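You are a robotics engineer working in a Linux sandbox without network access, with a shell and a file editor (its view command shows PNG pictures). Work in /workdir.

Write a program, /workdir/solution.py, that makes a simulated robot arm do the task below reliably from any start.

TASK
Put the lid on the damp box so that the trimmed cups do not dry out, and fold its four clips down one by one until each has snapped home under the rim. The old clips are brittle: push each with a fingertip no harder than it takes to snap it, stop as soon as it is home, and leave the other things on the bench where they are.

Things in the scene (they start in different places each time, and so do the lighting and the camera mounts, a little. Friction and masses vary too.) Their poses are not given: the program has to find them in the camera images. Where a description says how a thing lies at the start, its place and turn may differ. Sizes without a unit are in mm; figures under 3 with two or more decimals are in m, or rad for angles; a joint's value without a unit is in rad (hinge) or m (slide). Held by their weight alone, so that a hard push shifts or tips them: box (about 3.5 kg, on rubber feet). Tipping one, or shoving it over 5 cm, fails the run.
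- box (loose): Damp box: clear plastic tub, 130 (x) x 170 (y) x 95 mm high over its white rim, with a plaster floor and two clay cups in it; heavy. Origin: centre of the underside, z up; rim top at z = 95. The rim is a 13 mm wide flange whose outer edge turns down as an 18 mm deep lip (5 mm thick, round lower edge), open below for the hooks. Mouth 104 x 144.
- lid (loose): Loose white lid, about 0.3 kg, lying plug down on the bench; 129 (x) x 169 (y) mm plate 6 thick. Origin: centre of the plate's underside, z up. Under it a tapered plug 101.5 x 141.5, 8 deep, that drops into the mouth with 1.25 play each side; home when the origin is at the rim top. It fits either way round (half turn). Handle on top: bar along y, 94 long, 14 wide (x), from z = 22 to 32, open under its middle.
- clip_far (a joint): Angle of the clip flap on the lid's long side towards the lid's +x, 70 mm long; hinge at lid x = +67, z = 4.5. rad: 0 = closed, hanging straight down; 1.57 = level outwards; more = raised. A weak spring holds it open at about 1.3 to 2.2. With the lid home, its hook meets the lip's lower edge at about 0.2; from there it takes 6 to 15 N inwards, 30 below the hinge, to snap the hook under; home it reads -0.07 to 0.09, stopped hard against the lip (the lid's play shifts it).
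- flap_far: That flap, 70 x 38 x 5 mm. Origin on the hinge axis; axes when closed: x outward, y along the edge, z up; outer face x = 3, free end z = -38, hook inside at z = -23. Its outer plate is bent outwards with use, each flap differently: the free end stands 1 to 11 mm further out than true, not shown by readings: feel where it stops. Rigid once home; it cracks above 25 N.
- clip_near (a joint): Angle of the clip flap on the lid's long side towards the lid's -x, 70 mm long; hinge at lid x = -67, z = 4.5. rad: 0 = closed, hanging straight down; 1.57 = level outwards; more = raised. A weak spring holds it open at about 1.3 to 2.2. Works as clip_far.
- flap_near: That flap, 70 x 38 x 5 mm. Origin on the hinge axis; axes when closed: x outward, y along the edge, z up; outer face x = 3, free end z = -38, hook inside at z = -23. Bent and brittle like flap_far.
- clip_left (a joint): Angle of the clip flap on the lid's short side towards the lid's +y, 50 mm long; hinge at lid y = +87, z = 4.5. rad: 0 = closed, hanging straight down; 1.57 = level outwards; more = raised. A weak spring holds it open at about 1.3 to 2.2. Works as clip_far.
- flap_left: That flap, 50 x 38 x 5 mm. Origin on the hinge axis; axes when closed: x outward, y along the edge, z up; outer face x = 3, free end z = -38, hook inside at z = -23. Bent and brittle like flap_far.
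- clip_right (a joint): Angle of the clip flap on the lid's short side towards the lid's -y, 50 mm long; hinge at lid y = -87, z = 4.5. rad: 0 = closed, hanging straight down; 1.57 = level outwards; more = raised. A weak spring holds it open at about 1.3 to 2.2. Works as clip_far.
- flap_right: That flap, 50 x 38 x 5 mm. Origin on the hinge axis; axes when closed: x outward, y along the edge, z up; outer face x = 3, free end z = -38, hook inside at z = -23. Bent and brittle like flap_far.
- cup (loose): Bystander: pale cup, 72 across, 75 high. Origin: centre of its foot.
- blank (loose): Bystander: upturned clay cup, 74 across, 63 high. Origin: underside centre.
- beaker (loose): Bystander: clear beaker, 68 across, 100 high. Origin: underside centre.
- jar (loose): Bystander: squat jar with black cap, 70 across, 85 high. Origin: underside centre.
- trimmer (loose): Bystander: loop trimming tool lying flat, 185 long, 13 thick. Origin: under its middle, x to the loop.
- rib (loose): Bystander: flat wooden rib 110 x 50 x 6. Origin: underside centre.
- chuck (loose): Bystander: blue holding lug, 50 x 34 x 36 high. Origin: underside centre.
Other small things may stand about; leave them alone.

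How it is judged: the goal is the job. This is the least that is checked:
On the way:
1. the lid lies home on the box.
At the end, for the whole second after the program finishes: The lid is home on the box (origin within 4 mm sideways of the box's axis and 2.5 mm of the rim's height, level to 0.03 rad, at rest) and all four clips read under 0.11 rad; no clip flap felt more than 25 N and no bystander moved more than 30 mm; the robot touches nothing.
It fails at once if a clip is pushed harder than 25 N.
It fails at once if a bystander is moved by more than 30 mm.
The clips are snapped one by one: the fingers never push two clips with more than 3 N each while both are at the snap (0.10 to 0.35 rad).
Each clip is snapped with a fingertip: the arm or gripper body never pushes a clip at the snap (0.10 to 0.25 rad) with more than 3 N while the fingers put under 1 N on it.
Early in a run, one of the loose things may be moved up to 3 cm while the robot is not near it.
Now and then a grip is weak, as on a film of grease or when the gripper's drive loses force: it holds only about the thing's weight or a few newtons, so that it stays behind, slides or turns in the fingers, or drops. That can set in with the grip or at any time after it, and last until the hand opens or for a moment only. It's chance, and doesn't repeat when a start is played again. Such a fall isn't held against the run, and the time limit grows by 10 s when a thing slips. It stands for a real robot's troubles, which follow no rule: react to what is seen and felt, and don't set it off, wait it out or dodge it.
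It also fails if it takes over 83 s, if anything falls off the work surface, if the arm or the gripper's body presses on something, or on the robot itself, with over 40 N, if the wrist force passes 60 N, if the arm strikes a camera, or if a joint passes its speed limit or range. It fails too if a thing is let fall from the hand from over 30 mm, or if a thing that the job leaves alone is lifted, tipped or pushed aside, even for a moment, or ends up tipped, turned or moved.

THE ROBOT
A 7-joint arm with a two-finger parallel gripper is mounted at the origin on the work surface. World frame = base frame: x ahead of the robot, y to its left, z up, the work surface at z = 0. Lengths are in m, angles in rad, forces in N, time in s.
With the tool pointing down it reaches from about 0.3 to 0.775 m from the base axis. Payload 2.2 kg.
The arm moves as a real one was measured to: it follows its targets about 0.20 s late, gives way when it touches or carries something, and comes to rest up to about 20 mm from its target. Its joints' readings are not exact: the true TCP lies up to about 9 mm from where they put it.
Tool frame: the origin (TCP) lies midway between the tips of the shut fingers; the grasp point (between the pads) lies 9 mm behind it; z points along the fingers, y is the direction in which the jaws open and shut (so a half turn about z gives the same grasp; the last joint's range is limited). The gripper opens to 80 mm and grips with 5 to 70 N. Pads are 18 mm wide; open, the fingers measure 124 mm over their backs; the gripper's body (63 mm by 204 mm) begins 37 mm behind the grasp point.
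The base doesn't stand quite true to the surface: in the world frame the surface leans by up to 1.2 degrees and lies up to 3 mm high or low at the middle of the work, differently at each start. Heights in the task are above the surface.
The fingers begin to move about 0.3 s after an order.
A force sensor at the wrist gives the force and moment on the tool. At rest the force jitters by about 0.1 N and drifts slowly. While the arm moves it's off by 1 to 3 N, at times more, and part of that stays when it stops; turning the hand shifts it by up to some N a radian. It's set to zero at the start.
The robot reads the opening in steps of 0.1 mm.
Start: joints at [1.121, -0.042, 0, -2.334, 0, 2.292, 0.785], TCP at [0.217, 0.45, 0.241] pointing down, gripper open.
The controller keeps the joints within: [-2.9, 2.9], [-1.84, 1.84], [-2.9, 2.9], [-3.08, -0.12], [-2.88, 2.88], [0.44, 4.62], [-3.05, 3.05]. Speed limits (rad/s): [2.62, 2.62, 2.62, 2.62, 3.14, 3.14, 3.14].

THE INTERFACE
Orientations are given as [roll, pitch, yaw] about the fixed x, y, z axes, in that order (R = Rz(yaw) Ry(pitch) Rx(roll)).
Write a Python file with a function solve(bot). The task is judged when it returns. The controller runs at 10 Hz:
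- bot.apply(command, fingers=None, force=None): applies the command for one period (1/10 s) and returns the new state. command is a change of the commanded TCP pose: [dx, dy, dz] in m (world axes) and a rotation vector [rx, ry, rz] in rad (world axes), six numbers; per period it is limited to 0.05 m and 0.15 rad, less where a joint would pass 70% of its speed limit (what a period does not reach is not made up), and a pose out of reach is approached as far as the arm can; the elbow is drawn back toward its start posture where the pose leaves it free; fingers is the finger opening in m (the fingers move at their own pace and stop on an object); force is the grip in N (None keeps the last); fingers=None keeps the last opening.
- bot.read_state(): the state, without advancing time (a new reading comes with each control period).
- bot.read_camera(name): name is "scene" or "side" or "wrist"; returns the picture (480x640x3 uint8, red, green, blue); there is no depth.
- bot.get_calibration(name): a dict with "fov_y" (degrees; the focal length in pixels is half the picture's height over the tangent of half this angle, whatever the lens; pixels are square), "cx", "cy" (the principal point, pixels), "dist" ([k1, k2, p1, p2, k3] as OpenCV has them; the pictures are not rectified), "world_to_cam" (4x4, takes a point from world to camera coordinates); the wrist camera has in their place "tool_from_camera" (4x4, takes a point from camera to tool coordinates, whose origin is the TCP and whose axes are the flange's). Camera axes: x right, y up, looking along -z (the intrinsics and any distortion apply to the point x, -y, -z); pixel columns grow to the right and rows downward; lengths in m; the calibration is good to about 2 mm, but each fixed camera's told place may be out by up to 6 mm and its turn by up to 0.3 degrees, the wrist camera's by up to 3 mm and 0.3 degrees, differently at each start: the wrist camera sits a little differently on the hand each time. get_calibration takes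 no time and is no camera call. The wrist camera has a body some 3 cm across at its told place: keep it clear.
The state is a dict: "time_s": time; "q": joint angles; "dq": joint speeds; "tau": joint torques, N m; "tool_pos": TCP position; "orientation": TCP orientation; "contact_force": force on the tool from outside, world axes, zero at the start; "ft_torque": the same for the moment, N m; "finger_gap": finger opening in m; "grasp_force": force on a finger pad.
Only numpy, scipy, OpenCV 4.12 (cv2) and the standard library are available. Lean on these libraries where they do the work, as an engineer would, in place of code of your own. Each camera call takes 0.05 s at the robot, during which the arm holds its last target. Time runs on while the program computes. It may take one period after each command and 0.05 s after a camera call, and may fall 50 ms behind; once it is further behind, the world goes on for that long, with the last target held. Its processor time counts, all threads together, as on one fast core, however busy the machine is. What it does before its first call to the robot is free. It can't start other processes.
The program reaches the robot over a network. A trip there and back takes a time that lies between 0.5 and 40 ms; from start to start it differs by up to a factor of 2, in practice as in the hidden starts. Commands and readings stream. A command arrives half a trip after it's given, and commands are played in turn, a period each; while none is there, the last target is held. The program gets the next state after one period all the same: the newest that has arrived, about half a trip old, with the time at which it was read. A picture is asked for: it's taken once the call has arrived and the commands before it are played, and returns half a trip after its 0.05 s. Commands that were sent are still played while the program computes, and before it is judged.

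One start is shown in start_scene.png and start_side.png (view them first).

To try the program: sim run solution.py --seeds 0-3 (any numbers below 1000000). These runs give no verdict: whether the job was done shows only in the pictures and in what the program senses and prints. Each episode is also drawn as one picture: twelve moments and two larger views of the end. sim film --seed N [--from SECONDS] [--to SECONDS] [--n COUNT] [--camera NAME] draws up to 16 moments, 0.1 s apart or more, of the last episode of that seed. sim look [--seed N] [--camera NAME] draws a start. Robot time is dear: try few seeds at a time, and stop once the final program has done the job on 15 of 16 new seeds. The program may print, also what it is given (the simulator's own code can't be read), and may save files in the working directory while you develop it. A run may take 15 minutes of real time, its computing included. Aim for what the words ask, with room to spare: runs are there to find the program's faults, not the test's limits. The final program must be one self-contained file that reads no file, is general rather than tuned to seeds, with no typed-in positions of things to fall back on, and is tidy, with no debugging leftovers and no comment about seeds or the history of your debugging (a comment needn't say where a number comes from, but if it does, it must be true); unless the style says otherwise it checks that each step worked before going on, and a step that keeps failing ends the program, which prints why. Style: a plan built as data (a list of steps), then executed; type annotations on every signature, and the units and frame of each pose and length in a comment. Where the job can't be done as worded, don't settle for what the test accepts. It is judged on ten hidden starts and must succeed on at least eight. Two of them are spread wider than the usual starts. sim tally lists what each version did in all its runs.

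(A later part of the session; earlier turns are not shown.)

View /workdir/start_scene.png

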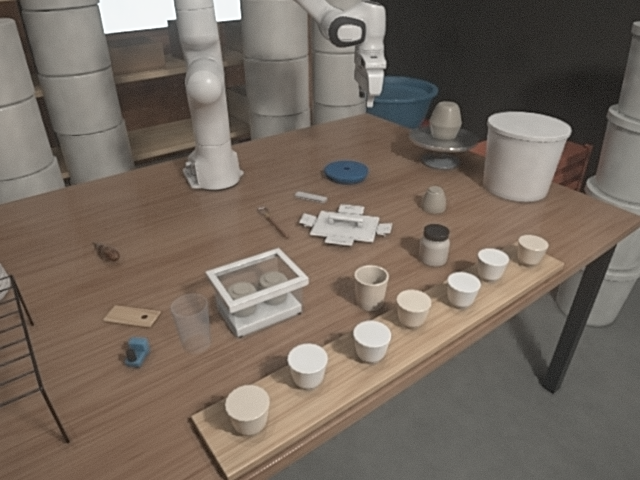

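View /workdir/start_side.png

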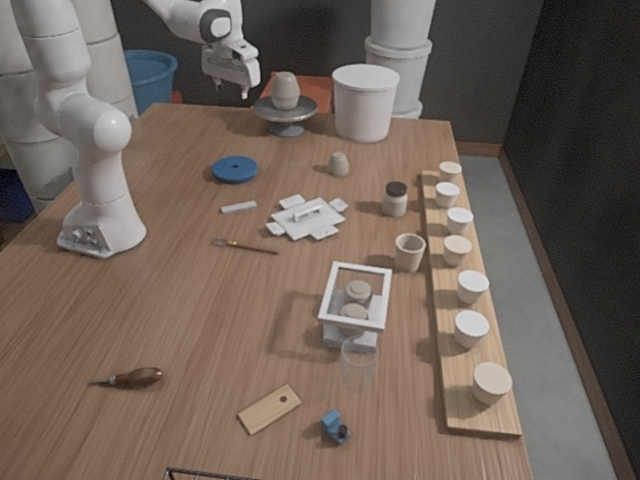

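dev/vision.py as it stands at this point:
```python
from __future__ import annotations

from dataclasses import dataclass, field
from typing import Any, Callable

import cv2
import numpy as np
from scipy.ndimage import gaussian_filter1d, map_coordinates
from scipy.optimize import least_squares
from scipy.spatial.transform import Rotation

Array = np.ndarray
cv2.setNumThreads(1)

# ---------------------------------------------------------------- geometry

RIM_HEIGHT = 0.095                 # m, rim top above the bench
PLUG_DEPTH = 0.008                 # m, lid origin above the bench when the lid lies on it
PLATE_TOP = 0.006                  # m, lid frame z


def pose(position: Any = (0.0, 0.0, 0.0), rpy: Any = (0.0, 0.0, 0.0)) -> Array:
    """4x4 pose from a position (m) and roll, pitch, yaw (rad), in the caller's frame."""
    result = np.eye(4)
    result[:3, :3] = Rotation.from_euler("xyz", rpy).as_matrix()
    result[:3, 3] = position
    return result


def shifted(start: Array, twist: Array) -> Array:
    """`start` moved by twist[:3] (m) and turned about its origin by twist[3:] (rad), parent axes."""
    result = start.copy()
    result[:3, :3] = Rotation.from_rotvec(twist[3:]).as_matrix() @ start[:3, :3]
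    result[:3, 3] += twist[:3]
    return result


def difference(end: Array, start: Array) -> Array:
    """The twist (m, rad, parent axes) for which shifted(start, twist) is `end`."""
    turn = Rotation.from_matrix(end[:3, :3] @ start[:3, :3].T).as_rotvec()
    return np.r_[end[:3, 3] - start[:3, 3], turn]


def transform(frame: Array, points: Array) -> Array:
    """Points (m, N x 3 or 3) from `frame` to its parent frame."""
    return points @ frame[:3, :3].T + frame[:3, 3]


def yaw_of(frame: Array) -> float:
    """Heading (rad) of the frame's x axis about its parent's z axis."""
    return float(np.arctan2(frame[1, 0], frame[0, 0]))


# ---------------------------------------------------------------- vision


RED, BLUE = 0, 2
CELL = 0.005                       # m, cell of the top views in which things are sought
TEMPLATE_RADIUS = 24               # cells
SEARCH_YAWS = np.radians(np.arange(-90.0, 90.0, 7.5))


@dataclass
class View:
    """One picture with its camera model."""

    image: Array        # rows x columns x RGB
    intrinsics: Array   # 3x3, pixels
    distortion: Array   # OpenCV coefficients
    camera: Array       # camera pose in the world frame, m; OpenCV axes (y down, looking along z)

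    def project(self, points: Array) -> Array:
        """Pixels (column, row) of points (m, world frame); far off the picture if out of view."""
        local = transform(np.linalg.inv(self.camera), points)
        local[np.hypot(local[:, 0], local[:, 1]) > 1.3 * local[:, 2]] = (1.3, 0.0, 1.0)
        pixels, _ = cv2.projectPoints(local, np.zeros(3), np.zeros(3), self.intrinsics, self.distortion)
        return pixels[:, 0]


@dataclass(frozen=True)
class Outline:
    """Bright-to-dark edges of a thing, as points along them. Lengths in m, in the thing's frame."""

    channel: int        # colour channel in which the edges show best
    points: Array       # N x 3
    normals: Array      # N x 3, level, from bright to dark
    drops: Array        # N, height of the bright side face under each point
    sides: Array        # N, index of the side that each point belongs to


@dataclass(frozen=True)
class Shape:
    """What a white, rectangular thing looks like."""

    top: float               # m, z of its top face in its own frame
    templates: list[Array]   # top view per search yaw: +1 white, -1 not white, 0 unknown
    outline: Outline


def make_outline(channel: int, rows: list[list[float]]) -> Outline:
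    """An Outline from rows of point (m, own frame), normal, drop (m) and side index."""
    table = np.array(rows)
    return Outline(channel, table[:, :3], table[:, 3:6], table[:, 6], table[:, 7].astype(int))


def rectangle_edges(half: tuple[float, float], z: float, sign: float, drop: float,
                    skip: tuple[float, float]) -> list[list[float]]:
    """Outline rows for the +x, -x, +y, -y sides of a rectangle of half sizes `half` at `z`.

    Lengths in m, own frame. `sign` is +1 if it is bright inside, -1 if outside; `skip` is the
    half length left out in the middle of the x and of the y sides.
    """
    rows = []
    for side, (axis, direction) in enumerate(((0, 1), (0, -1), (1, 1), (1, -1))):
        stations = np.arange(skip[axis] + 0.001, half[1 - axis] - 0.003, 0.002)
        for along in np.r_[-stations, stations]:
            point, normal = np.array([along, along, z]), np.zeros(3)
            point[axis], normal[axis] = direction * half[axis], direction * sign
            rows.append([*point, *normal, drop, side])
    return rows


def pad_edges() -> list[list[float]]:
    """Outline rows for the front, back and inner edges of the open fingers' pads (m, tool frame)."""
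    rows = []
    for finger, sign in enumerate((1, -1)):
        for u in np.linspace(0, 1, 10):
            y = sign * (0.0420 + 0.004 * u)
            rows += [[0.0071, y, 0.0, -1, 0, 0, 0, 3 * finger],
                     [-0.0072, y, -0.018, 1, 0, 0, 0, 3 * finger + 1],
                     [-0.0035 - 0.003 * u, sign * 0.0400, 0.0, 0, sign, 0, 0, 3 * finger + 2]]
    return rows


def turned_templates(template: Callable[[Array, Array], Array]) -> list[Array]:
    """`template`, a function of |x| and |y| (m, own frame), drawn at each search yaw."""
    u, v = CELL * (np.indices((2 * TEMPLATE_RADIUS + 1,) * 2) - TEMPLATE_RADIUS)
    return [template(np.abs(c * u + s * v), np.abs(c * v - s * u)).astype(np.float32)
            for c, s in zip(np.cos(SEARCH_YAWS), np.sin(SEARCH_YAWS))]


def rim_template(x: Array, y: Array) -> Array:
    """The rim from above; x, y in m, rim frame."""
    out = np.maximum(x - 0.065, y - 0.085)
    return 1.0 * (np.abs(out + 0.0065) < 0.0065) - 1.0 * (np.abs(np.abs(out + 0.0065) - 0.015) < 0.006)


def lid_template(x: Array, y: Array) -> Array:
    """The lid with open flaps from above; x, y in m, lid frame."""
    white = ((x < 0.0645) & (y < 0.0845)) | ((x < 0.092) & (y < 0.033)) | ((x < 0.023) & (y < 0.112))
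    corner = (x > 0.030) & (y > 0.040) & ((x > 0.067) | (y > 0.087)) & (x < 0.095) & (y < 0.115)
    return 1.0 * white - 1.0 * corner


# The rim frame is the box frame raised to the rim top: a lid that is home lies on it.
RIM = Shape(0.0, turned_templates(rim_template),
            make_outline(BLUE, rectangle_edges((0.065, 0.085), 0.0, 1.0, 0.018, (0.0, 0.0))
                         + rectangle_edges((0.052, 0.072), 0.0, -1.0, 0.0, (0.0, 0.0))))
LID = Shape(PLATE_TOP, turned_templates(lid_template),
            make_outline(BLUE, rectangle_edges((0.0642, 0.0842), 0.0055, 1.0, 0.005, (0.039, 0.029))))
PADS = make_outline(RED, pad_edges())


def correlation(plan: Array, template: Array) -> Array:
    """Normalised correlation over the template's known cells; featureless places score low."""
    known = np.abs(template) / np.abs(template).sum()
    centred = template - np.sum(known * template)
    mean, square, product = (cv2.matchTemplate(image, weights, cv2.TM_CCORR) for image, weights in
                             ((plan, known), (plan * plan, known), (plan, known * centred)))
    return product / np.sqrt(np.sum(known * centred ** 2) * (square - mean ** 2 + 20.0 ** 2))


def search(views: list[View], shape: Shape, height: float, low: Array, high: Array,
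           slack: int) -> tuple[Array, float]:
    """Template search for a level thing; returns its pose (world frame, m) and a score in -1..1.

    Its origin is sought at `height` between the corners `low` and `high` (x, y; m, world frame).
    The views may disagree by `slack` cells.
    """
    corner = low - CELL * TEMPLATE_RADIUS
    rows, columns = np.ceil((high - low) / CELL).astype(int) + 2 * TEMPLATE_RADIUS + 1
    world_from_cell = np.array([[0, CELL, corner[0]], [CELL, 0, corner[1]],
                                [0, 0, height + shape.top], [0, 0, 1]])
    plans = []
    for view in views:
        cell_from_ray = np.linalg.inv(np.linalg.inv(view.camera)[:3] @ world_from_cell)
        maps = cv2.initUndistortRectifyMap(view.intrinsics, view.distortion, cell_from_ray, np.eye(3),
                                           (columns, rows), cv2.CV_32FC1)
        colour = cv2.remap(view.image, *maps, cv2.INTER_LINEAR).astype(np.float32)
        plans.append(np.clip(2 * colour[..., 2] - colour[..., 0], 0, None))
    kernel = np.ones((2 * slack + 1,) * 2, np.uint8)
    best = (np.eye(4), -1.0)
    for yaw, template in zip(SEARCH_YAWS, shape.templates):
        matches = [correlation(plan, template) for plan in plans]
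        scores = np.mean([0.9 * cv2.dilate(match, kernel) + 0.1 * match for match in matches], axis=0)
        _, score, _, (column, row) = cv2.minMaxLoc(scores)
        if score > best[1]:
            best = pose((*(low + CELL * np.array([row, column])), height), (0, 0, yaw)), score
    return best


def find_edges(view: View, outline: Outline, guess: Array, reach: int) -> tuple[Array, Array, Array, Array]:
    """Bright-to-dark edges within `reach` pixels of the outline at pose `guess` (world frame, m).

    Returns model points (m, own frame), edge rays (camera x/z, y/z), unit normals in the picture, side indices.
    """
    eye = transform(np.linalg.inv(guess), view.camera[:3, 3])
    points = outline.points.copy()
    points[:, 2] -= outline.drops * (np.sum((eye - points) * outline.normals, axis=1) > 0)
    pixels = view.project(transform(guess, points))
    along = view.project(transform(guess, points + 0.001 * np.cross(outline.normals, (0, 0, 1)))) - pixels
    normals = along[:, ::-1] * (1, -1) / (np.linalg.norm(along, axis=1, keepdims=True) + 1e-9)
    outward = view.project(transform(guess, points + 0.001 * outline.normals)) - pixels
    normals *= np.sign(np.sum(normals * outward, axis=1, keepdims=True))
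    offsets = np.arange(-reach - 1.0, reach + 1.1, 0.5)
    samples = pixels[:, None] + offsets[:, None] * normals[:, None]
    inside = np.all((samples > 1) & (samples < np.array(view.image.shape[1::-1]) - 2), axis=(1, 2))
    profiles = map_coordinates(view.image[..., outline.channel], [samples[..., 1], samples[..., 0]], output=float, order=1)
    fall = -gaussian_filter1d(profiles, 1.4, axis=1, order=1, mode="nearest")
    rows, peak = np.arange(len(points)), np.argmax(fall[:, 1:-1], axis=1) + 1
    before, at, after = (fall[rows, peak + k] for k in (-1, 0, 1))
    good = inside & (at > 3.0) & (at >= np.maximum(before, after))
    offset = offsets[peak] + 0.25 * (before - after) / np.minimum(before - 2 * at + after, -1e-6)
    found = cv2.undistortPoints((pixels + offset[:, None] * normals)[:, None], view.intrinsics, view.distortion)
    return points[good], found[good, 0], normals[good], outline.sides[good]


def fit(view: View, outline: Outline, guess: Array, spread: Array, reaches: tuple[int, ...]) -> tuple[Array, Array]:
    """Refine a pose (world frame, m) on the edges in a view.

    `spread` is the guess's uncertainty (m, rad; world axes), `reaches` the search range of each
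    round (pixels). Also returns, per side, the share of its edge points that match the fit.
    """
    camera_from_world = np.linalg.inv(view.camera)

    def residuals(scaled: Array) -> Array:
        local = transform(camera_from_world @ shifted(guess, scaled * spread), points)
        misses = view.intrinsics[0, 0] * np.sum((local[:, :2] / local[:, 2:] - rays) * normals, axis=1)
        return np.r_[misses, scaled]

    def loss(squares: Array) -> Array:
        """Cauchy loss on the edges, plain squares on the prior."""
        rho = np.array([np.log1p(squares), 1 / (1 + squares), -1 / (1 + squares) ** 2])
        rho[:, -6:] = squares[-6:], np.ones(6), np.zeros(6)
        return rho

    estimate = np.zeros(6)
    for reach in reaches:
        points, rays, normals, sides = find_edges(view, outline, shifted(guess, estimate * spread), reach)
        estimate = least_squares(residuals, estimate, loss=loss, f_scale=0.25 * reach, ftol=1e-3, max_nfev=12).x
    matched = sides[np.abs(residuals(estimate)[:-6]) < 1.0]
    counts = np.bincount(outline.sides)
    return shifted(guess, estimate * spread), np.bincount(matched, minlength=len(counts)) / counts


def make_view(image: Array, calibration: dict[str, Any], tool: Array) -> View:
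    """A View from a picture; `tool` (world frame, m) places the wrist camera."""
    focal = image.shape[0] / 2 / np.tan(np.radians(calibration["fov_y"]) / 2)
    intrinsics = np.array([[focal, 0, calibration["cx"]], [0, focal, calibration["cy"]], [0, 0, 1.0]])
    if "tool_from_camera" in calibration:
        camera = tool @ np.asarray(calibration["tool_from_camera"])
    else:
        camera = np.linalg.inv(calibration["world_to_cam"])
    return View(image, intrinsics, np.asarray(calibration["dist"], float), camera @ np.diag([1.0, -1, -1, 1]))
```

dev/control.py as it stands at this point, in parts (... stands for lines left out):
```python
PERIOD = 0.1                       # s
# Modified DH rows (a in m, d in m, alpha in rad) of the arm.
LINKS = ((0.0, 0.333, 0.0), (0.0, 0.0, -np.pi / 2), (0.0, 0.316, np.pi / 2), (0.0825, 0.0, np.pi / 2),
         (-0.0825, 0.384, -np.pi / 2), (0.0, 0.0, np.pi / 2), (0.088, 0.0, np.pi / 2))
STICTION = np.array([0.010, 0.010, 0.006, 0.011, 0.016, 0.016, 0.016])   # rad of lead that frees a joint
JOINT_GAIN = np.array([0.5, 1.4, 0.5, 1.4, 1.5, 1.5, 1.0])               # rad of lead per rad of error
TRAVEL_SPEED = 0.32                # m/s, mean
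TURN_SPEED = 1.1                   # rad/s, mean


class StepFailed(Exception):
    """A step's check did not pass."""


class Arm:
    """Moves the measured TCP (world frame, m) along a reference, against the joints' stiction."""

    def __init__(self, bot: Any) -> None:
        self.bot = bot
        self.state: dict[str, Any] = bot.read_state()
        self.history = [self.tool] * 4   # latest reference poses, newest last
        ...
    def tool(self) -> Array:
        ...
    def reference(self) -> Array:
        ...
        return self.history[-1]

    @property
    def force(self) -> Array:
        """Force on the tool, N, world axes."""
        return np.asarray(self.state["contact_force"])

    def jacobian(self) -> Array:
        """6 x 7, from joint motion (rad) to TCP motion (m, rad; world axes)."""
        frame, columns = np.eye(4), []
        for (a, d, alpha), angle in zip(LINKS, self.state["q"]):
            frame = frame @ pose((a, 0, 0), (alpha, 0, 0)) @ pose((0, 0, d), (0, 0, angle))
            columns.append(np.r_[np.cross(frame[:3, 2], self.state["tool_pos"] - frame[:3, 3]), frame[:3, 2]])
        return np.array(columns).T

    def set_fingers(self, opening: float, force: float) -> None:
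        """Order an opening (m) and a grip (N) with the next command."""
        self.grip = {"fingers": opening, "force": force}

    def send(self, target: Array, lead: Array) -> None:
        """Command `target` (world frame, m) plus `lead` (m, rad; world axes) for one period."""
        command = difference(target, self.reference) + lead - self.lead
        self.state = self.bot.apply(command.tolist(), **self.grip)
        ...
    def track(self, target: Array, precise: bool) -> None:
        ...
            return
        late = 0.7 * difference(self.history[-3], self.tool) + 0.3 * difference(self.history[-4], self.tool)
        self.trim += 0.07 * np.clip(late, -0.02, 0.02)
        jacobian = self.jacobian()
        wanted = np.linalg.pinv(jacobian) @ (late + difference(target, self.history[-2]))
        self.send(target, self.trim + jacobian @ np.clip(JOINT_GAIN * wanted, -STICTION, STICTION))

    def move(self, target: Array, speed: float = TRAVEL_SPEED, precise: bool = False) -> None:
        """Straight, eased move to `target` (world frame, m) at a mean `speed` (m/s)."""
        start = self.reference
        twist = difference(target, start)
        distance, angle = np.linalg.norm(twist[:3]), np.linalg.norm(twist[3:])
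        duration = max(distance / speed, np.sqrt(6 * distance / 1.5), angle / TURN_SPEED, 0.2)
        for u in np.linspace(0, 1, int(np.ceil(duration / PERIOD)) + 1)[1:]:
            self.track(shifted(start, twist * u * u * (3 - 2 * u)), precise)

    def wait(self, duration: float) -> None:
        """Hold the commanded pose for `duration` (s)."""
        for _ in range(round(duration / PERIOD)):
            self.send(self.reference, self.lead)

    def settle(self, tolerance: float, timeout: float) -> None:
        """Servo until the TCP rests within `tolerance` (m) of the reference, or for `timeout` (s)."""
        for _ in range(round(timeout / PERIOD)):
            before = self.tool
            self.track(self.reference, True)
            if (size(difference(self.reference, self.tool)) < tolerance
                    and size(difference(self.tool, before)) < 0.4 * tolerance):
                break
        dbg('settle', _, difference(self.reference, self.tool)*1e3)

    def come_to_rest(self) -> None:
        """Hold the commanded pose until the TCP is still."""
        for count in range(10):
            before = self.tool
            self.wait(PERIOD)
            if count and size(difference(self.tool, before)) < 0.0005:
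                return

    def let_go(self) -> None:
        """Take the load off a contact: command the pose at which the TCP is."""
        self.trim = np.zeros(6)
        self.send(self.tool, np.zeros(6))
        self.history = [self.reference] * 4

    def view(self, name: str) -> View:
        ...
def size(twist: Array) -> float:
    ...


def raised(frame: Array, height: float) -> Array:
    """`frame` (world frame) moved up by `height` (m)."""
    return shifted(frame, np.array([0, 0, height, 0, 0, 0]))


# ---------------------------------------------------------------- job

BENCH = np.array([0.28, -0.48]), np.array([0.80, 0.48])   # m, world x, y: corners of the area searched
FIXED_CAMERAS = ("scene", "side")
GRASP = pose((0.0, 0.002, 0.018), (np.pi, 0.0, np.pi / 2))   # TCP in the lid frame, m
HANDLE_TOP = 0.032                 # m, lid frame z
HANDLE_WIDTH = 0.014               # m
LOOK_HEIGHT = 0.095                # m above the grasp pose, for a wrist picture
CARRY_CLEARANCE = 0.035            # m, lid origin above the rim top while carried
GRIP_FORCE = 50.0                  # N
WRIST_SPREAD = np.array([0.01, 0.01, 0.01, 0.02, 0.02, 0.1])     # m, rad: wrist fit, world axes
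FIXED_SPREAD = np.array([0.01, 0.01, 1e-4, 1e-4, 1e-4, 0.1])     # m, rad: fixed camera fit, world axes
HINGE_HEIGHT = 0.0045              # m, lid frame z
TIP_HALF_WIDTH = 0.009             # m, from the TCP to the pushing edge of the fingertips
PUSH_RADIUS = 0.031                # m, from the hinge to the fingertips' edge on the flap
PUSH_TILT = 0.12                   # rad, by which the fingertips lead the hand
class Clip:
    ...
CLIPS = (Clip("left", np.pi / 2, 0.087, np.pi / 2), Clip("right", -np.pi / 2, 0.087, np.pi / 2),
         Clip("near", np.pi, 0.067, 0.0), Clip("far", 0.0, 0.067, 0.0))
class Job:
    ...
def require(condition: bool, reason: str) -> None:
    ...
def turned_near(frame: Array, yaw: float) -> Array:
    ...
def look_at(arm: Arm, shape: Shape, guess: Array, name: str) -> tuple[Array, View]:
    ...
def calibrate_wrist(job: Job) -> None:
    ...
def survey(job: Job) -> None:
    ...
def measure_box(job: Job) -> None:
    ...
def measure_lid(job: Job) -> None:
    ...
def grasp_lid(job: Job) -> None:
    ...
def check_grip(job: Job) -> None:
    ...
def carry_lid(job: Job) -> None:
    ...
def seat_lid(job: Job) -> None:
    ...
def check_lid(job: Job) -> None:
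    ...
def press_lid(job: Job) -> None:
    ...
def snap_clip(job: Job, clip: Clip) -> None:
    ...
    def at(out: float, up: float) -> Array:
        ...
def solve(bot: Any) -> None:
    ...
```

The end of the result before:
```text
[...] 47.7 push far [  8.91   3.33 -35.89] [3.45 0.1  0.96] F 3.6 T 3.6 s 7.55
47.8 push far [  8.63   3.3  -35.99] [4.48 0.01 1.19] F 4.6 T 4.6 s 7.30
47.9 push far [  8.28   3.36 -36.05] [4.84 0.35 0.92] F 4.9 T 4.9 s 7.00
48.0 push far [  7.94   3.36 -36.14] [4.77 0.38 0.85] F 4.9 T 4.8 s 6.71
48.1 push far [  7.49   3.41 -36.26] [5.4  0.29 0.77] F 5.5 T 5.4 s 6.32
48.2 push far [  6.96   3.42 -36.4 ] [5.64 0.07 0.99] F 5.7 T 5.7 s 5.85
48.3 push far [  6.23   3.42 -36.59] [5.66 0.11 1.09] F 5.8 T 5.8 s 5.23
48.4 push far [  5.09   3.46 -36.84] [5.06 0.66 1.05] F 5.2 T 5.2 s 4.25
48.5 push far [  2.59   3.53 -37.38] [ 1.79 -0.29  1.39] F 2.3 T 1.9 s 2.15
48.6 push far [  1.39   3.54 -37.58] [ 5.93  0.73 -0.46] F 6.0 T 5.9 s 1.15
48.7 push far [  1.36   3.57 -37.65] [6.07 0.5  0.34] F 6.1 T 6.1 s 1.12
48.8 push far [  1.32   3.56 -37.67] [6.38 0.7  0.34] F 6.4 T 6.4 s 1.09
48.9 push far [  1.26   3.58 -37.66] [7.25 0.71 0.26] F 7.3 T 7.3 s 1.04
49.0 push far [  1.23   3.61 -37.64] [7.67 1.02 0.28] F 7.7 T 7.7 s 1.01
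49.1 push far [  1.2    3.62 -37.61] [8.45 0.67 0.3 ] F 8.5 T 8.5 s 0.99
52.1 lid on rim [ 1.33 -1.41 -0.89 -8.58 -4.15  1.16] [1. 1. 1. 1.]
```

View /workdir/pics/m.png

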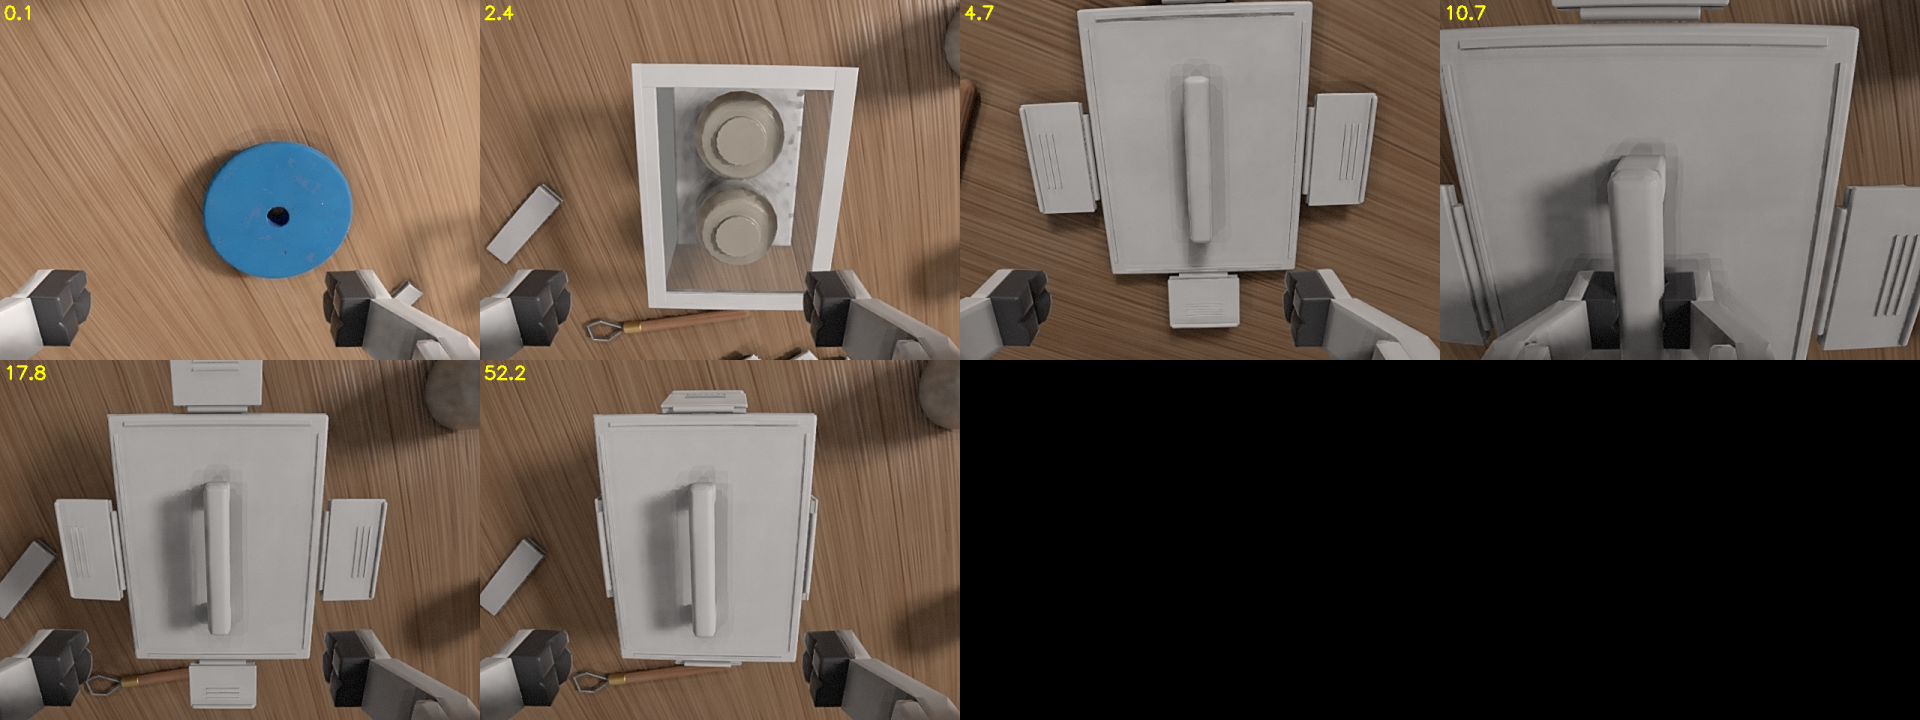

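```bash
cd /workdir; python3 - <<'E'
v=open('dev/vision.py').read()
v=v.replace('''    inside = np.all((samples > 1) & (samples < np.array(view.image.shape[1::-1]) - 2), axis=(1, 2))
''','')
v=v.replace("output=float, order=1)","\n                               output=float, order=1, mode=\"nearest\")").replace("]], \n","]],\n")
v=v.replace("    good = inside & (at > 3.0)","    inside = np.all((samples[rows, peak] > 2) & (samples[rows, peak] < np.array(view.image.shape[1::-1]) - 3), axis=1)\n    good = inside & (at > 3.0)")
v=v.replace('''RIM = Shape(0.0, turned_templates(rim_template),
            make_outline(BLUE, rectangle_edges((0.065, 0.085), 0.0, 1.0, 0.018, (0.0, 0.0))
                         + rectangle_edges((0.052, 0.072), 0.0, -1.0, 0.0, (0.0, 0.0))))''','''RIM_EDGES = rectangle_edges((0.065, 0.085), 0.0, 1.0, 0.018, (0.0, 0.0))
RIM = Shape(0.0, turned_templates(rim_template), make_outline(BLUE, RIM_EDGES))
RIM_AND_MOUTH = make_outline(BLUE, RIM_EDGES + rectangle_edges((0.052, 0.072), 0.0, -1.0, 0.0, (0.0, 0.0)))''')
open('dev/vision.py','w').write(v)
s=open('dev/control.py').read()
s=s[:s.index("# ---------------------------------------------------------------- job")]
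s=s.replace('''    def move(self, target: Array, speed: float = TRAVEL_SPEED, precise: bool = False) -> None:
        """Straight, eased move to `target` (world frame, m) at a mean `speed` (m/s)."""''','''    def move(self, target: Array, speed: float = TRAVEL_SPEED, precise: bool = False,
             stop: Callable[[], bool] = lambda: False) -> None:
        """Straight, eased move to `target` (world frame, m) at a mean `speed` (m/s), or until `stop`."""''')
s=s.replace('''(3 - 2 * u)), precise)
''','''(3 - 2 * u)), precise)
            if stop():
                return
''')
s=s.replace('''    def jacobian(self)''','''    @property
    def gap(self) -> float:
        """Finger opening, m."""
        return float(self.state["finger_gap"])

    def jacobian(self)''')
s=s.replace('''    def settle(self''','''    def wait_for(self, condition: Callable[[], bool], timeout: float) -> bool:
        """Hold the commanded pose until `condition` holds; False if not within `timeout` (s)."""
        for _ in range(round(timeout / PERIOD)):
            if condition():
                break
            self.wait(PERIOD)
        return condition()

    def settle(self''')
s=s.replace('''def set_fingers(self, opening: float, force: float) -> None:
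        """Order an opening (m) and a grip (N) with the next command."""
        self.grip = {"fingers": opening, "force": force}''','''def set_fingers(self, opening: float) -> None:
        """Order an opening (m) with the next command."""
        self.grip = {"fingers": opening, "force": GRIP_FORCE}''')
s=s.replace("TURN_SPEED =","GRIP_FORCE = 60.0                  # N\nTURN_SPEED =",1)
s=s.replace("def let_go(","def unload(")
s=s.replace('''class StepFailed(Exception):
    """A step's check did not pass."""


''','')
s+='''# ---------------------------------------------------------------- finding things

BENCH = np.array([0.28, -0.48]), np.array([0.80, 0.48])      # m, world x, y: corners of the area searched
FIXED_CAMERAS = ("scene", "side")
HAND_DOWN = (np.pi, 0.0, np.pi / 2)                          # rad, lid frame: tool x along the handle
GRASP = pose((0.0, 0.002, 0.018), HAND_DOWN)                 # m, TCP in the lid frame
LOOKOUT = pose((0.0, 0.008, 0.113), HAND_DOWN)               # m, TCP in the lid or rim frame for a picture
WIDE_OPEN, AJAR = 0.08, 0.045                                # m, finger openings
# Uncertainty of the first guess in each kind of fit: m, rad, world axes.
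WRIST_SPREAD = np.array([0.01, 0.01, 0.01, 0.02, 0.02, 0.1])
FIXED_SPREAD = np.array([0.01, 0.01, 1e-4, 1e-4, 1e-4, 0.1])
IN_HAND_SPREAD = np.array([0.004, 0.004, 0.003, 0.02, 0.02, 0.02])


class StepFailed(Exception):
    """A step's check did not pass."""


@dataclass
class Job:
    """What is known so far. Poses are in the world frame (m) unless said otherwise."""

    arm: Arm
    rim: Array = field(default_factory=pose)
    lid: Array = field(default_factory=pose)
    lid_in_tool: Array = field(default_factory=pose)                 # tool frame, m
    aim: Array = field(default_factory=lambda: np.zeros(6))          # m, rad, world axes: shift of the seat
    rim_in_camera: dict[str, Array] = field(default_factory=dict)    # per fixed camera: rim in the pose it sees


def require(condition: bool, reason: str) -> None:
    """Fail the current step with `reason` unless `condition` holds."""
    if not condition:
        raise StepFailed(reason)


def turned_near(frame: Array, yaw: float) -> Array:
    """`frame` (world frame, m) or its half turn, whichever heads closer to `yaw` (rad)."""
    return frame if np.cos(yaw_of(frame) - yaw) >= 0 else frame @ pose(rpy=(0, 0, np.pi))


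def easy_way_round(frame: Array) -> Array:
    """A lid or rim pose (world frame, m), half turned if that keeps the last joint nearer mid-range."""
    return turned_near(frame, np.arctan2(frame[1, 3], frame[0, 3]) - 0.3)


def search_near(view: View, shape: Shape, guess: Array, distance: float) -> tuple[Array, float]:
    """Pose and score of the best match within `distance` (m) of `guess` (world frame, m)."""
    found, score = search([view], shape, guess[2, 3], guess[:2, 3] - distance, guess[:2, 3] + distance, 0)
    return turned_near(found, yaw_of(guess)), score


def look_down(arm: Arm, frame: Array) -> View:
    """A wrist picture from straight above a lid or rim at `frame` (world frame, m)."""
    arm.set_fingers(WIDE_OPEN)
    arm.move(frame @ LOOKOUT)
    arm.come_to_rest()
    return arm.view("wrist")


def measure(arm: Arm, shape: Shape, guess: Array, name: str) -> Array:
    """Pose (world frame, m) of the thing near `guess`, by the wrist camera."""
    for _ in range(2):
        view = look_down(arm, guess)
        rough, score = search_near(view, shape, guess, 0.065)
        require(score > 0.5, f"the wrist camera does not see the {name}")
        found, support = fit(view, shape.outline, rough, WRIST_SPREAD, (20, 8, 3, 2))
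        dbg('look', name, score, support, desc(found))
        if support.min() > 0.4 and np.linalg.norm(found[:2, 3] - guess[:2, 3]) < 0.035:
            return found
        guess = rough
    raise StepFailed(f"the {name}'s edges do not fit its shape")


def sight_rim(job: Job, camera: str) -> tuple[Array, float]:
    """The rim (world frame, m) as a fixed camera has it, and the share of its edges that were seen."""
    view = job.arm.view(camera)
    rough, score = search_near(view, RIM, pose((*job.rim[:2, 3], RIM_HEIGHT), (0, 0, yaw_of(job.rim))), 0.07)
    found, support = fit(view, RIM_AND_MOUTH, rough, FIXED_SPREAD, (3, 2, 2))
    dbg('sight', camera, score, support, desc(found))
    return found, float(support.mean()) if score > 0.4 else 0.0


def calibrate_wrist(job: Job) -> None:
    """Find from the open fingers' pads how far the wrist camera sits from its told place."""
    arm = job.arm
    pads, support = fit(arm.view("wrist"), PADS, arm.tool, np.full(6, 0.003), (20, 8, 4))
    offset = transform(np.linalg.inv(arm.tool), pads[:3, 3])
    dbg('pads', offset*1e3, support)
    if support.mean() > 0.5 and np.linalg.norm(offset) < 0.005:
        arm.mount = pose(-offset)
    else:
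        print("The pads do not show clearly: using the wrist camera's told place.")


def survey(job: Job) -> None:
    """Find the box and the lid roughly with the fixed cameras."""
    views = [job.arm.view(name) for name in FIXED_CAMERAS]
    rim, rim_score = search(views, RIM, RIM_HEIGHT, *BENCH, 2)
    lid, lid_score = search(views, LID, PLUG_DEPTH, *BENCH, 2)
    dbg('survey', desc(rim), rim_score, desc(lid), lid_score)
    require(rim_score > 0.42, "no open box in view")
    require(lid_score > 0.62, "no lid in view")
    job.rim, job.lid = easy_way_round(rim), lid


def measure_box(job: Job) -> None:
    """Measure the rim from above, and note how the fixed cameras see it there."""
    job.rim = measure(job.arm, RIM, job.rim, "box")
    for camera in FIXED_CAMERAS:
        seen, share = sight_rim(job, camera)
        if share > 0.5:
            job.rim_in_camera[camera] = np.linalg.inv(seen) @ job.rim


def follow_box(job: Job) -> None:
    """Update the rim's pose if the fixed cameras show that the box has been moved."""
    sightings = [(*sight_rim(job, camera), rim) for camera, rim in job.rim_in_camera.items()]
    rims = [(share, seen @ rim) for seen, share, rim in sightings if share > 0.5]
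    dbg('follow', *[difference(rim, job.rim)*1e3 for _, rim in rims])
    if rims and all(size(difference(rim, job.rim)) > 0.002 for _, rim in rims):
        print("The box has been moved.")
        job.rim, job.aim = max(rims, key=lambda entry: entry[0])[1], np.zeros(6)


def measure_lid(job: Job) -> None:
    """Cross over to the lid, well above the box, and measure it from above."""
    arm = job.arm
    guess = easy_way_round(job.lid)
    over = guess @ LOOKOUT
    if over[2, 3] < job.rim[2, 3] + 0.07:
        over[2, 3] = job.rim[2, 3] + 0.07
        arm.move(over)
    job.lid = measure(arm, LID, guess, "lid")


def find_lid_again(job: Job) -> None:
    """Rise with open fingers and seek the lid below the hand, on the bench or on the box."""
    arm = job.arm
    here = arm.tool @ np.linalg.inv(GRASP)
    guess = pose((*here[:2, 3], job.rim[2, 3]), (0, 0, yaw_of(here)))
    arm.set_fingers(AJAR)
    arm.wait(0.5)
    arm.move(raised(arm.reference, max(0.0, job.rim[2, 3] + 0.1 - arm.reference[2, 3])))
    view = look_down(arm, guess @ pose((0, 0.02, 0.12)))
    job.lid, score = max((search_near(view, LID, raised(guess, height), 0.16)
                          for height in (PLUG_DEPTH - RIM_HEIGHT, PLUG_DEPTH / 2)), key=lambda entry: entry[1])
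    dbg('again', desc(job.lid), score)


# ---------------------------------------------------------------- putting the lid on

HANDLE_WIDTH = 0.014               # m
LIFT = 0.125                       # m, at least, from where the lid is picked up
CARRY_HEIGHT = 0.048               # m, lid origin above the rim top, at least
RUB_RADIUS = 0.011                 # m, commanded; the arm gives way, so the lid circles far less
RUB_FORCE = 4.0                    # N, upward force of the box on the lid while it is worked in


def holding(arm: Arm) -> bool:
    """Whether the fingers are shut on something as wide as the handle."""
    return abs(arm.gap - HANDLE_WIDTH) < 0.004


def grasp_lid(job: Job) -> None:
    """Shut the fingers on the middle of the handle."""
    arm = job.arm
    arm.set_fingers(AJAR)
    arm.move(job.lid @ GRASP, 0.1, True, stop=lambda: arm.force[2] > 10)
    if arm.force[2] > 10:
        arm.unload()
        raise StepFailed("the fingers met something on the way to the handle")
    arm.settle(0.002, 0.7)
    arm.set_fingers(0.0)
    gripped = arm.wait_for(lambda: arm.state["grasp_force"] > 0.5 * GRIP_FORCE, 1.5)
    arm.wait(PERIOD)
    dbg('grasp', arm.gap, arm.state['grasp_force'], arm.force)
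    require(holding(arm), "the handle is not between the fingers")
    require(gripped, "the grip is weak")
    job.lid_in_tool = np.linalg.inv(arm.tool) @ job.lid


def check_grip(job: Job) -> bool:
    """Measure the lid in the hand with the wrist camera; False if it has slipped from the grasp."""
    arm = job.arm
    arm.come_to_rest()
    require(holding(arm), "the lid slipped out of the fingers")
    view = arm.view("wrist")
    found, support = fit(view, LID.outline, arm.tool @ job.lid_in_tool, IN_HAND_SPREAD, (36, 12, 4, 2))
    slip = difference(found, arm.tool @ job.lid_in_tool)
    dbg('in hand', desc(np.linalg.inv(arm.tool) @ found), slip*1e3, support, arm.force, arm.gap, arm.state['grasp_force'])
    if support[0] < 0.25 or support[2] < 0.4:
        return False
    job.lid_in_tool = np.linalg.inv(arm.tool) @ found
    return slip[2] > -0.004 and np.linalg.norm(slip[3:5]) < 0.06


def lower_lid(job: Job, place: Array, tolerance: float) -> Array:
    """Lower the lid at `place` (world frame, m) until it is borne; returns the force before (N).

    `tolerance` (m) is how well it is lined up first.
    """
    arm = job.arm
    goal = place @ np.linalg.inv(job.lid_in_tool)
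    before = arm.force
    arm.move(raised(goal, 0.015), 0.06, True, stop=lambda: (arm.force - before)[2] > 6)
    if (arm.force - before)[2] > 6:
        return before
    arm.settle(tolerance, 1.3)
    before = arm.force
    for height in np.arange(0.0135, -0.016, -0.0015):
        arm.track(raised(goal, height), True)
        dbg('seat', height*1e3, difference(arm.tool, goal)*1e3, arm.force - before, arm.state['ft_torque'])
        if (arm.force - before)[2] > 3.0:
            break
    return before


def release(arm: Arm) -> None:
    """Open the fingers on the handle without dragging the lid."""
    arm.unload()
    arm.set_fingers(AJAR)
    require(arm.wait_for(lambda: arm.gap > 0.03, 1.5), "the fingers do not open")


def lift_lid(job: Job) -> None:
    """Lift the lid clear of the box and the bystanders; put it back if it is slipping."""
    arm = job.arm
    rise = max(LIFT, job.rim[2, 3] + CARRY_HEIGHT - job.lid[2, 3])
    arm.move(raised(arm.reference, rise), 0.13, stop=lambda: not holding(arm))
    if not check_grip(job):
        lower_lid(job, job.lid, 0.005)
        release(arm)
        raise StepFailed("the lid slid in the fingers")


def carry_lid(job: Job) -> None:
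    """Bring the lid over the box."""
    arm = job.arm
    follow_box(job)
    require(holding(arm), "the lid slipped out of the fingers")
    arm.move(raised(job.rim, CARRY_HEIGHT) @ np.linalg.inv(job.lid_in_tool), 0.25, stop=lambda: not holding(arm))
    check_grip(job)


def seat_lid(job: Job) -> None:
    """Lower the lid into the mouth, work its plug in with a light circling, and let go."""
    arm = job.arm
    before = lower_lid(job, shifted(job.rim, job.aim), 0.0015)
    require(holding(arm), "the lid slipped out of the fingers")
    lead = arm.lead.copy()
    for u in np.linspace(0, 1, 24):
        lead[2] -= 0.0004 * np.clip(RUB_FORCE - (arm.force - before)[2], -4, 4)
        radius = RUB_RADIUS * min(1.0, 6 * u, 6 * (1 - u))
        arm.send(arm.reference, lead + radius * np.array([np.cos(11 * u), np.sin(11 * u), 0, 0, 0, 0]))
        dbg('rub', difference(arm.tool @ job.lid_in_tool, job.rim)*1e3, arm.force - before, arm.state['ft_torque'])
    release(arm)
    job.lid = job.rim


def check_lid_home(job: Job) -> None:
    """Check from above that the lid lies level, at the rim's height."""
    view = look_down(job.arm, job.rim)
    job.lid, support = fit(view, LID.outline, job.lid, WRIST_SPREAD, (16, 8, 3, 2))
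    error = difference(job.lid, job.rim)
    dbg('lid on rim', error*1e3, support)
    slope = np.cross(error[3:], (0, 0, 1))
    if np.linalg.norm(slope) > 0.025:
        job.aim[:3] += 0.002 * slope / np.linalg.norm(slope)   # the plug hangs on the high side
        raise StepFailed("the lid lies askew on the box")
    require(support.min() > 0.4 and abs(error[2]) < 0.003 and np.linalg.norm(error[:2]) < 0.006,
            "the lid is not down in the box's mouth")


# ---------------------------------------------------------------- snapping the clips

# Hinge frame: origin on the hinge axis, x outward, z up. The "edge" is the shut fingertips' inner edge.
HINGE_HEIGHT = 0.0045              # m, lid frame z
TIP_HALF_WIDTH = 0.009             # m, from the TCP to the edge
PUSH_RADIUS = 0.031                # m, from the hinge to the edge: past the hook, short of the free end
PUSH_TILT = 0.12                   # rad, by which the fingertips lead the hand where the reach allows
WRIST_LENGTH = 0.22                # m, from the wrist to the TCP
REACH = (0.30, 0.78)               # m, of the wrist from the base axis
# The edge's way down with the flap, one point per period: x, z in the hinge frame, m.
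FOLD = ((0.006, 0.050), (0.006, 0.046), (0.008, 0.039), (0.012, 0.031), (0.017, 0.022), (0.020, 0.013),
        (0.022, 0.004), (0.024, -0.004), (0.025, -0.010), (0.025, -0.014), (0.025, -0.017), (0.025, -0.018))
FEED = 0.0012                      # m per period along the flap's arc
TOUCH_FORCE = 1.6                  # N, the hook is on the lip
PUSH_LIMIT = 19.0                  # N, well under the force that cracks a flap


@dataclass(frozen=True)
class Clip:
    """One clip, in the lid frame."""

    name: str
    heading: float      # rad about z, from +x to the flap's outward direction
    distance: float     # m, from the lid's origin to the hinge
    hand_yaw: float     # rad about z, of the tool's x axis: the gripper's body lies along the lid's edge


CLIPS = (Clip("left", np.pi / 2, 0.087, np.pi / 2), Clip("right", -np.pi / 2, 0.087, np.pi / 2),
         Clip("near", np.pi, 0.067, 0.0), Clip("far", 0.0, 0.067, 0.0))


class Fingertip:
    """The shut fingertips at one clip, in that clip's hinge frame."""

    def __init__(self, job: Job, clip: Clip) -> None:
        self.arm = job.arm
        self.hinge = job.lid @ pose(rpy=(0, 0, clip.heading)) @ pose((clip.distance, 0, HINGE_HEIGHT))  # world, m
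        self.hand = pose(rpy=(np.pi, 0, clip.hand_yaw - clip.heading))
        self.zero = job.arm.force    # N, world axes: the sensor's reading with no load

    @property
    def edge(self) -> Array:
        """Where the edge is, hinge frame, m."""
        return transform(np.linalg.inv(self.hinge), self.arm.tool[:3, 3]) - (TIP_HALF_WIDTH, 0, 0)

    @property
    def force(self) -> Array:
        """Force on the fingertips, N, hinge axes."""
        return self.hinge[:3, :3].T @ (self.arm.force - self.zero)

    def at(self, out: float, up: float) -> Array:
        """TCP pose (world frame, m) that puts the edge at x = `out`, z = `up` (hinge frame, m)."""
        tip = self.hinge @ pose((out + TIP_HALF_WIDTH, 0, up))
        tilts = np.linspace(PUSH_TILT, -0.2, 65)
        wrist = np.linalg.norm(tip[:2, 3] + WRIST_LENGTH * np.outer(tilts, tip[:2, 0]), axis=1)
        tilt = tilts[np.argmin(np.abs(wrist - np.clip(wrist, *REACH)) - 0.08 * tilts)]
        return tip @ pose(rpy=(0, tilt, 0)) @ self.hand


def fold_flap(tip: Fingertip) -> None:
    """Fold the flap down against its weak spring, to short of where the hook can meet the lip."""
    arm = tip.arm
    tip.zero = arm.force
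    for out, up in FOLD:
        arm.track(tip.at(out, up), True)
        dbg('fold', tip.edge*1e3, tip.force)
        require(np.linalg.norm(tip.force) < 8.0, "the flap does not fold freely")
    arm.settle(0.003, 0.6)
    tip.zero = arm.force


def approach_lip(tip: Fingertip) -> None:
    """Go on slowly along the flap's arc until the hook is felt on the lip."""
    for angle in np.arange(np.arctan2(FOLD[-1][0], -FOLD[-1][1]), -0.15, -FEED / PUSH_RADIUS):
        tip.arm.track(tip.at(PUSH_RADIUS * np.sin(angle), -PUSH_RADIUS * np.cos(angle)), True)
        dbg('near', tip.edge*1e3, tip.force)
        if tip.force @ (np.cos(angle), 0, np.sin(angle)) > TOUCH_FORCE:
            return
    raise StepFailed("the fingertip met no flap")


def push_home(tip: Fingertip) -> None:
    """Raise the force slowly until the clip gives way, and stop when the flap stands against the lip."""
    arm = tip.arm
    arcs: list[float] = []       # m, the edge's place along the arc, falling as the flap closes
    pushes: list[float] = []     # N, along the arc
    snapped = False
    for _ in range(90):
        out, _, up = tip.edge
        radius = np.hypot(out, up)
        radial, inward = np.array([out, 0, up]) / radius, np.array([up, 0, -out]) / radius
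        arcs.append(PUSH_RADIUS * np.arctan2(out, -up))
        pushes.append(-tip.force @ inward)
        dbg('push', tip.edge*1e3, tip.force, 'F %.1f T %.1f s %.2f' % (np.linalg.norm(tip.force), pushes[-1], arcs[-1]*1e3), snapped)
        if len(arcs) > 2:
            if snapped and arcs[-2] - arcs[-1] < 0.0003 and pushes[-1] > 2.5:
                return
            snapped |= arcs[-3] - arcs[-1] > 0.0022 and arcs[0] - arcs[-1] > 0.003 and max(pushes) > 2.5
        require(snapped or np.linalg.norm(tip.force) < PUSH_LIMIT, f"no snap at {PUSH_LIMIT:.0f} N")
        require(out > -0.008, "the fingertip met no stop")
        feed = 0.0 if snapped and pushes[-1] > 2.5 else FEED
        step = feed * (inward + np.clip((PUSH_RADIUS - radius) / 0.006, -0.5, 0.5) * radial)
        arm.send(shifted(arm.reference, np.r_[tip.hinge[:3, :3] @ step, 0, 0, 0]), arm.lead)
    raise StepFailed("no snap was felt")


def snap_clip(job: Job, clip: Clip) -> None:
    """Fold one clip down with the shut fingertips, snap it, and back away upwards."""
    arm, tip = job.arm, Fingertip(job, clip)
    dbg('clip', clip.name)
    arm.set_fingers(0.0)
    arm.move(tip.at(*FOLD[0]))
    require(arm.wait_for(lambda: arm.gap < 0.003, 1.5), "the fingers do not shut")
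    try:
        fold_flap(tip)
        approach_lip(tip)
        push_home(tip)
    finally:
        arm.unload()
        out, _, up = tip.edge
        arm.move(tip.at(out + 0.012, up + 0.006))
        arm.move(tip.at(0.024, FOLD[0][1]))


# ---------------------------------------------------------------- plan


@dataclass(frozen=True)
class Step:
    """One step of the plan. Its action raises StepFailed if its check does not pass."""

    name: str
    action: Callable[[Job], None]
    resume: str | None = None                       # step to go back to after a failure; None: this one
    recover: Callable[[Job], None] | None = None    # done before going back
    tries: int = 3


PLAN = [
    Step("calibrate the wrist camera", calibrate_wrist),
    Step("survey the bench", survey),
    Step("measure the box", measure_box, "survey the bench"),
    Step("measure the lid", measure_lid, recover=find_lid_again),
    Step("grasp the lid", grasp_lid, "measure the lid", find_lid_again),
    Step("lift the lid", lift_lid, "measure the lid", find_lid_again),
    Step("carry the lid", carry_lid, "measure the lid", find_lid_again),
    Step("seat the lid", seat_lid, "measure the lid", find_lid_again),
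    Step("check the lid", check_lid_home, "measure the lid"),
    *(Step(f"snap the {clip.name} clip", partial(snap_clip, clip=clip), tries=2) for clip in CLIPS),
    Step("check the shut box", check_lid_home, tries=1),
]


def solve(bot: Any) -> None:
    """Run the plan; a step that keeps failing ends the program."""
    job = Job(Arm(bot))
    names = [step.name for step in PLAN]
    failures = dict.fromkeys(names, 0)
    index = 0
    while index < len(PLAN):
        step = PLAN[index]
        try:
            step.action(job)
            index += 1
        except StepFailed as reason:
            failures[step.name] += 1
            print(f"{job.arm.state['time_s']:.1f} s: could not {step.name}: {reason}.")
            if failures[step.name] >= step.tries:
                print("Giving up.")
                return
            if step.recover:
                step.recover(job)
            index = names.index(step.resume or step.name)
    print(f"Done after {job.arm.state['time_s']:.1f} s: the lid is home and all four clips snapped.")
'''
v=open('dev/vision.py').read().replace("from typing import","from functools import partial\nfrom typing import")
open('dev/main.py','w').write(v+s)
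E
cat > dev/go.sh <<'E'
cd /workdir; cat dev/main.py dev/rec.py > dev/try.py; sim run dev/try.py --seeds $1 | grep -v -e 'printed:' | sed 's/(forces smoothed.*limit)//'
E
bash dev/go.sh 1,4,10 || true
```

```text
seed 1: ran (53.48 s, 1.0 s of it while the program computed)
  peaks : {'wrist_N': 8.99, 'joint_speed': 0.67}
    Done after 52.1 s: the lid is home and all four clips snapped.
    key 339560 t 52.0083
seed 4: ran (49.13 s, 0.92 s of it while the program computed)
  peaks : {'wrist_N': 7.16, 'joint_speed': 0.64}
    Done after 47.8 s: the lid is home and all four clips snapped.
    key 324034 t 47.6917
seed 10: ran (51.98 s, 0.82 s of it while the program computed)
  peaks : {'wrist_N': 31.4, 'joint_speed': 0.59}
    The box has been moved.
    42.0 s: could not snap the far clip: the flap does not fold freely.
    Done after 50.7 s: the lid is home and all four clips snapped.
    key 354686 t 50.5917
seed 1 drawn, picture: /workdir/pics/film_21_1.png
seed 4 drawn, picture: /workdir/pics/film_21_4.png
seed 10 drawn, picture: /workdir/pics/film_21_10.png
3 run
```

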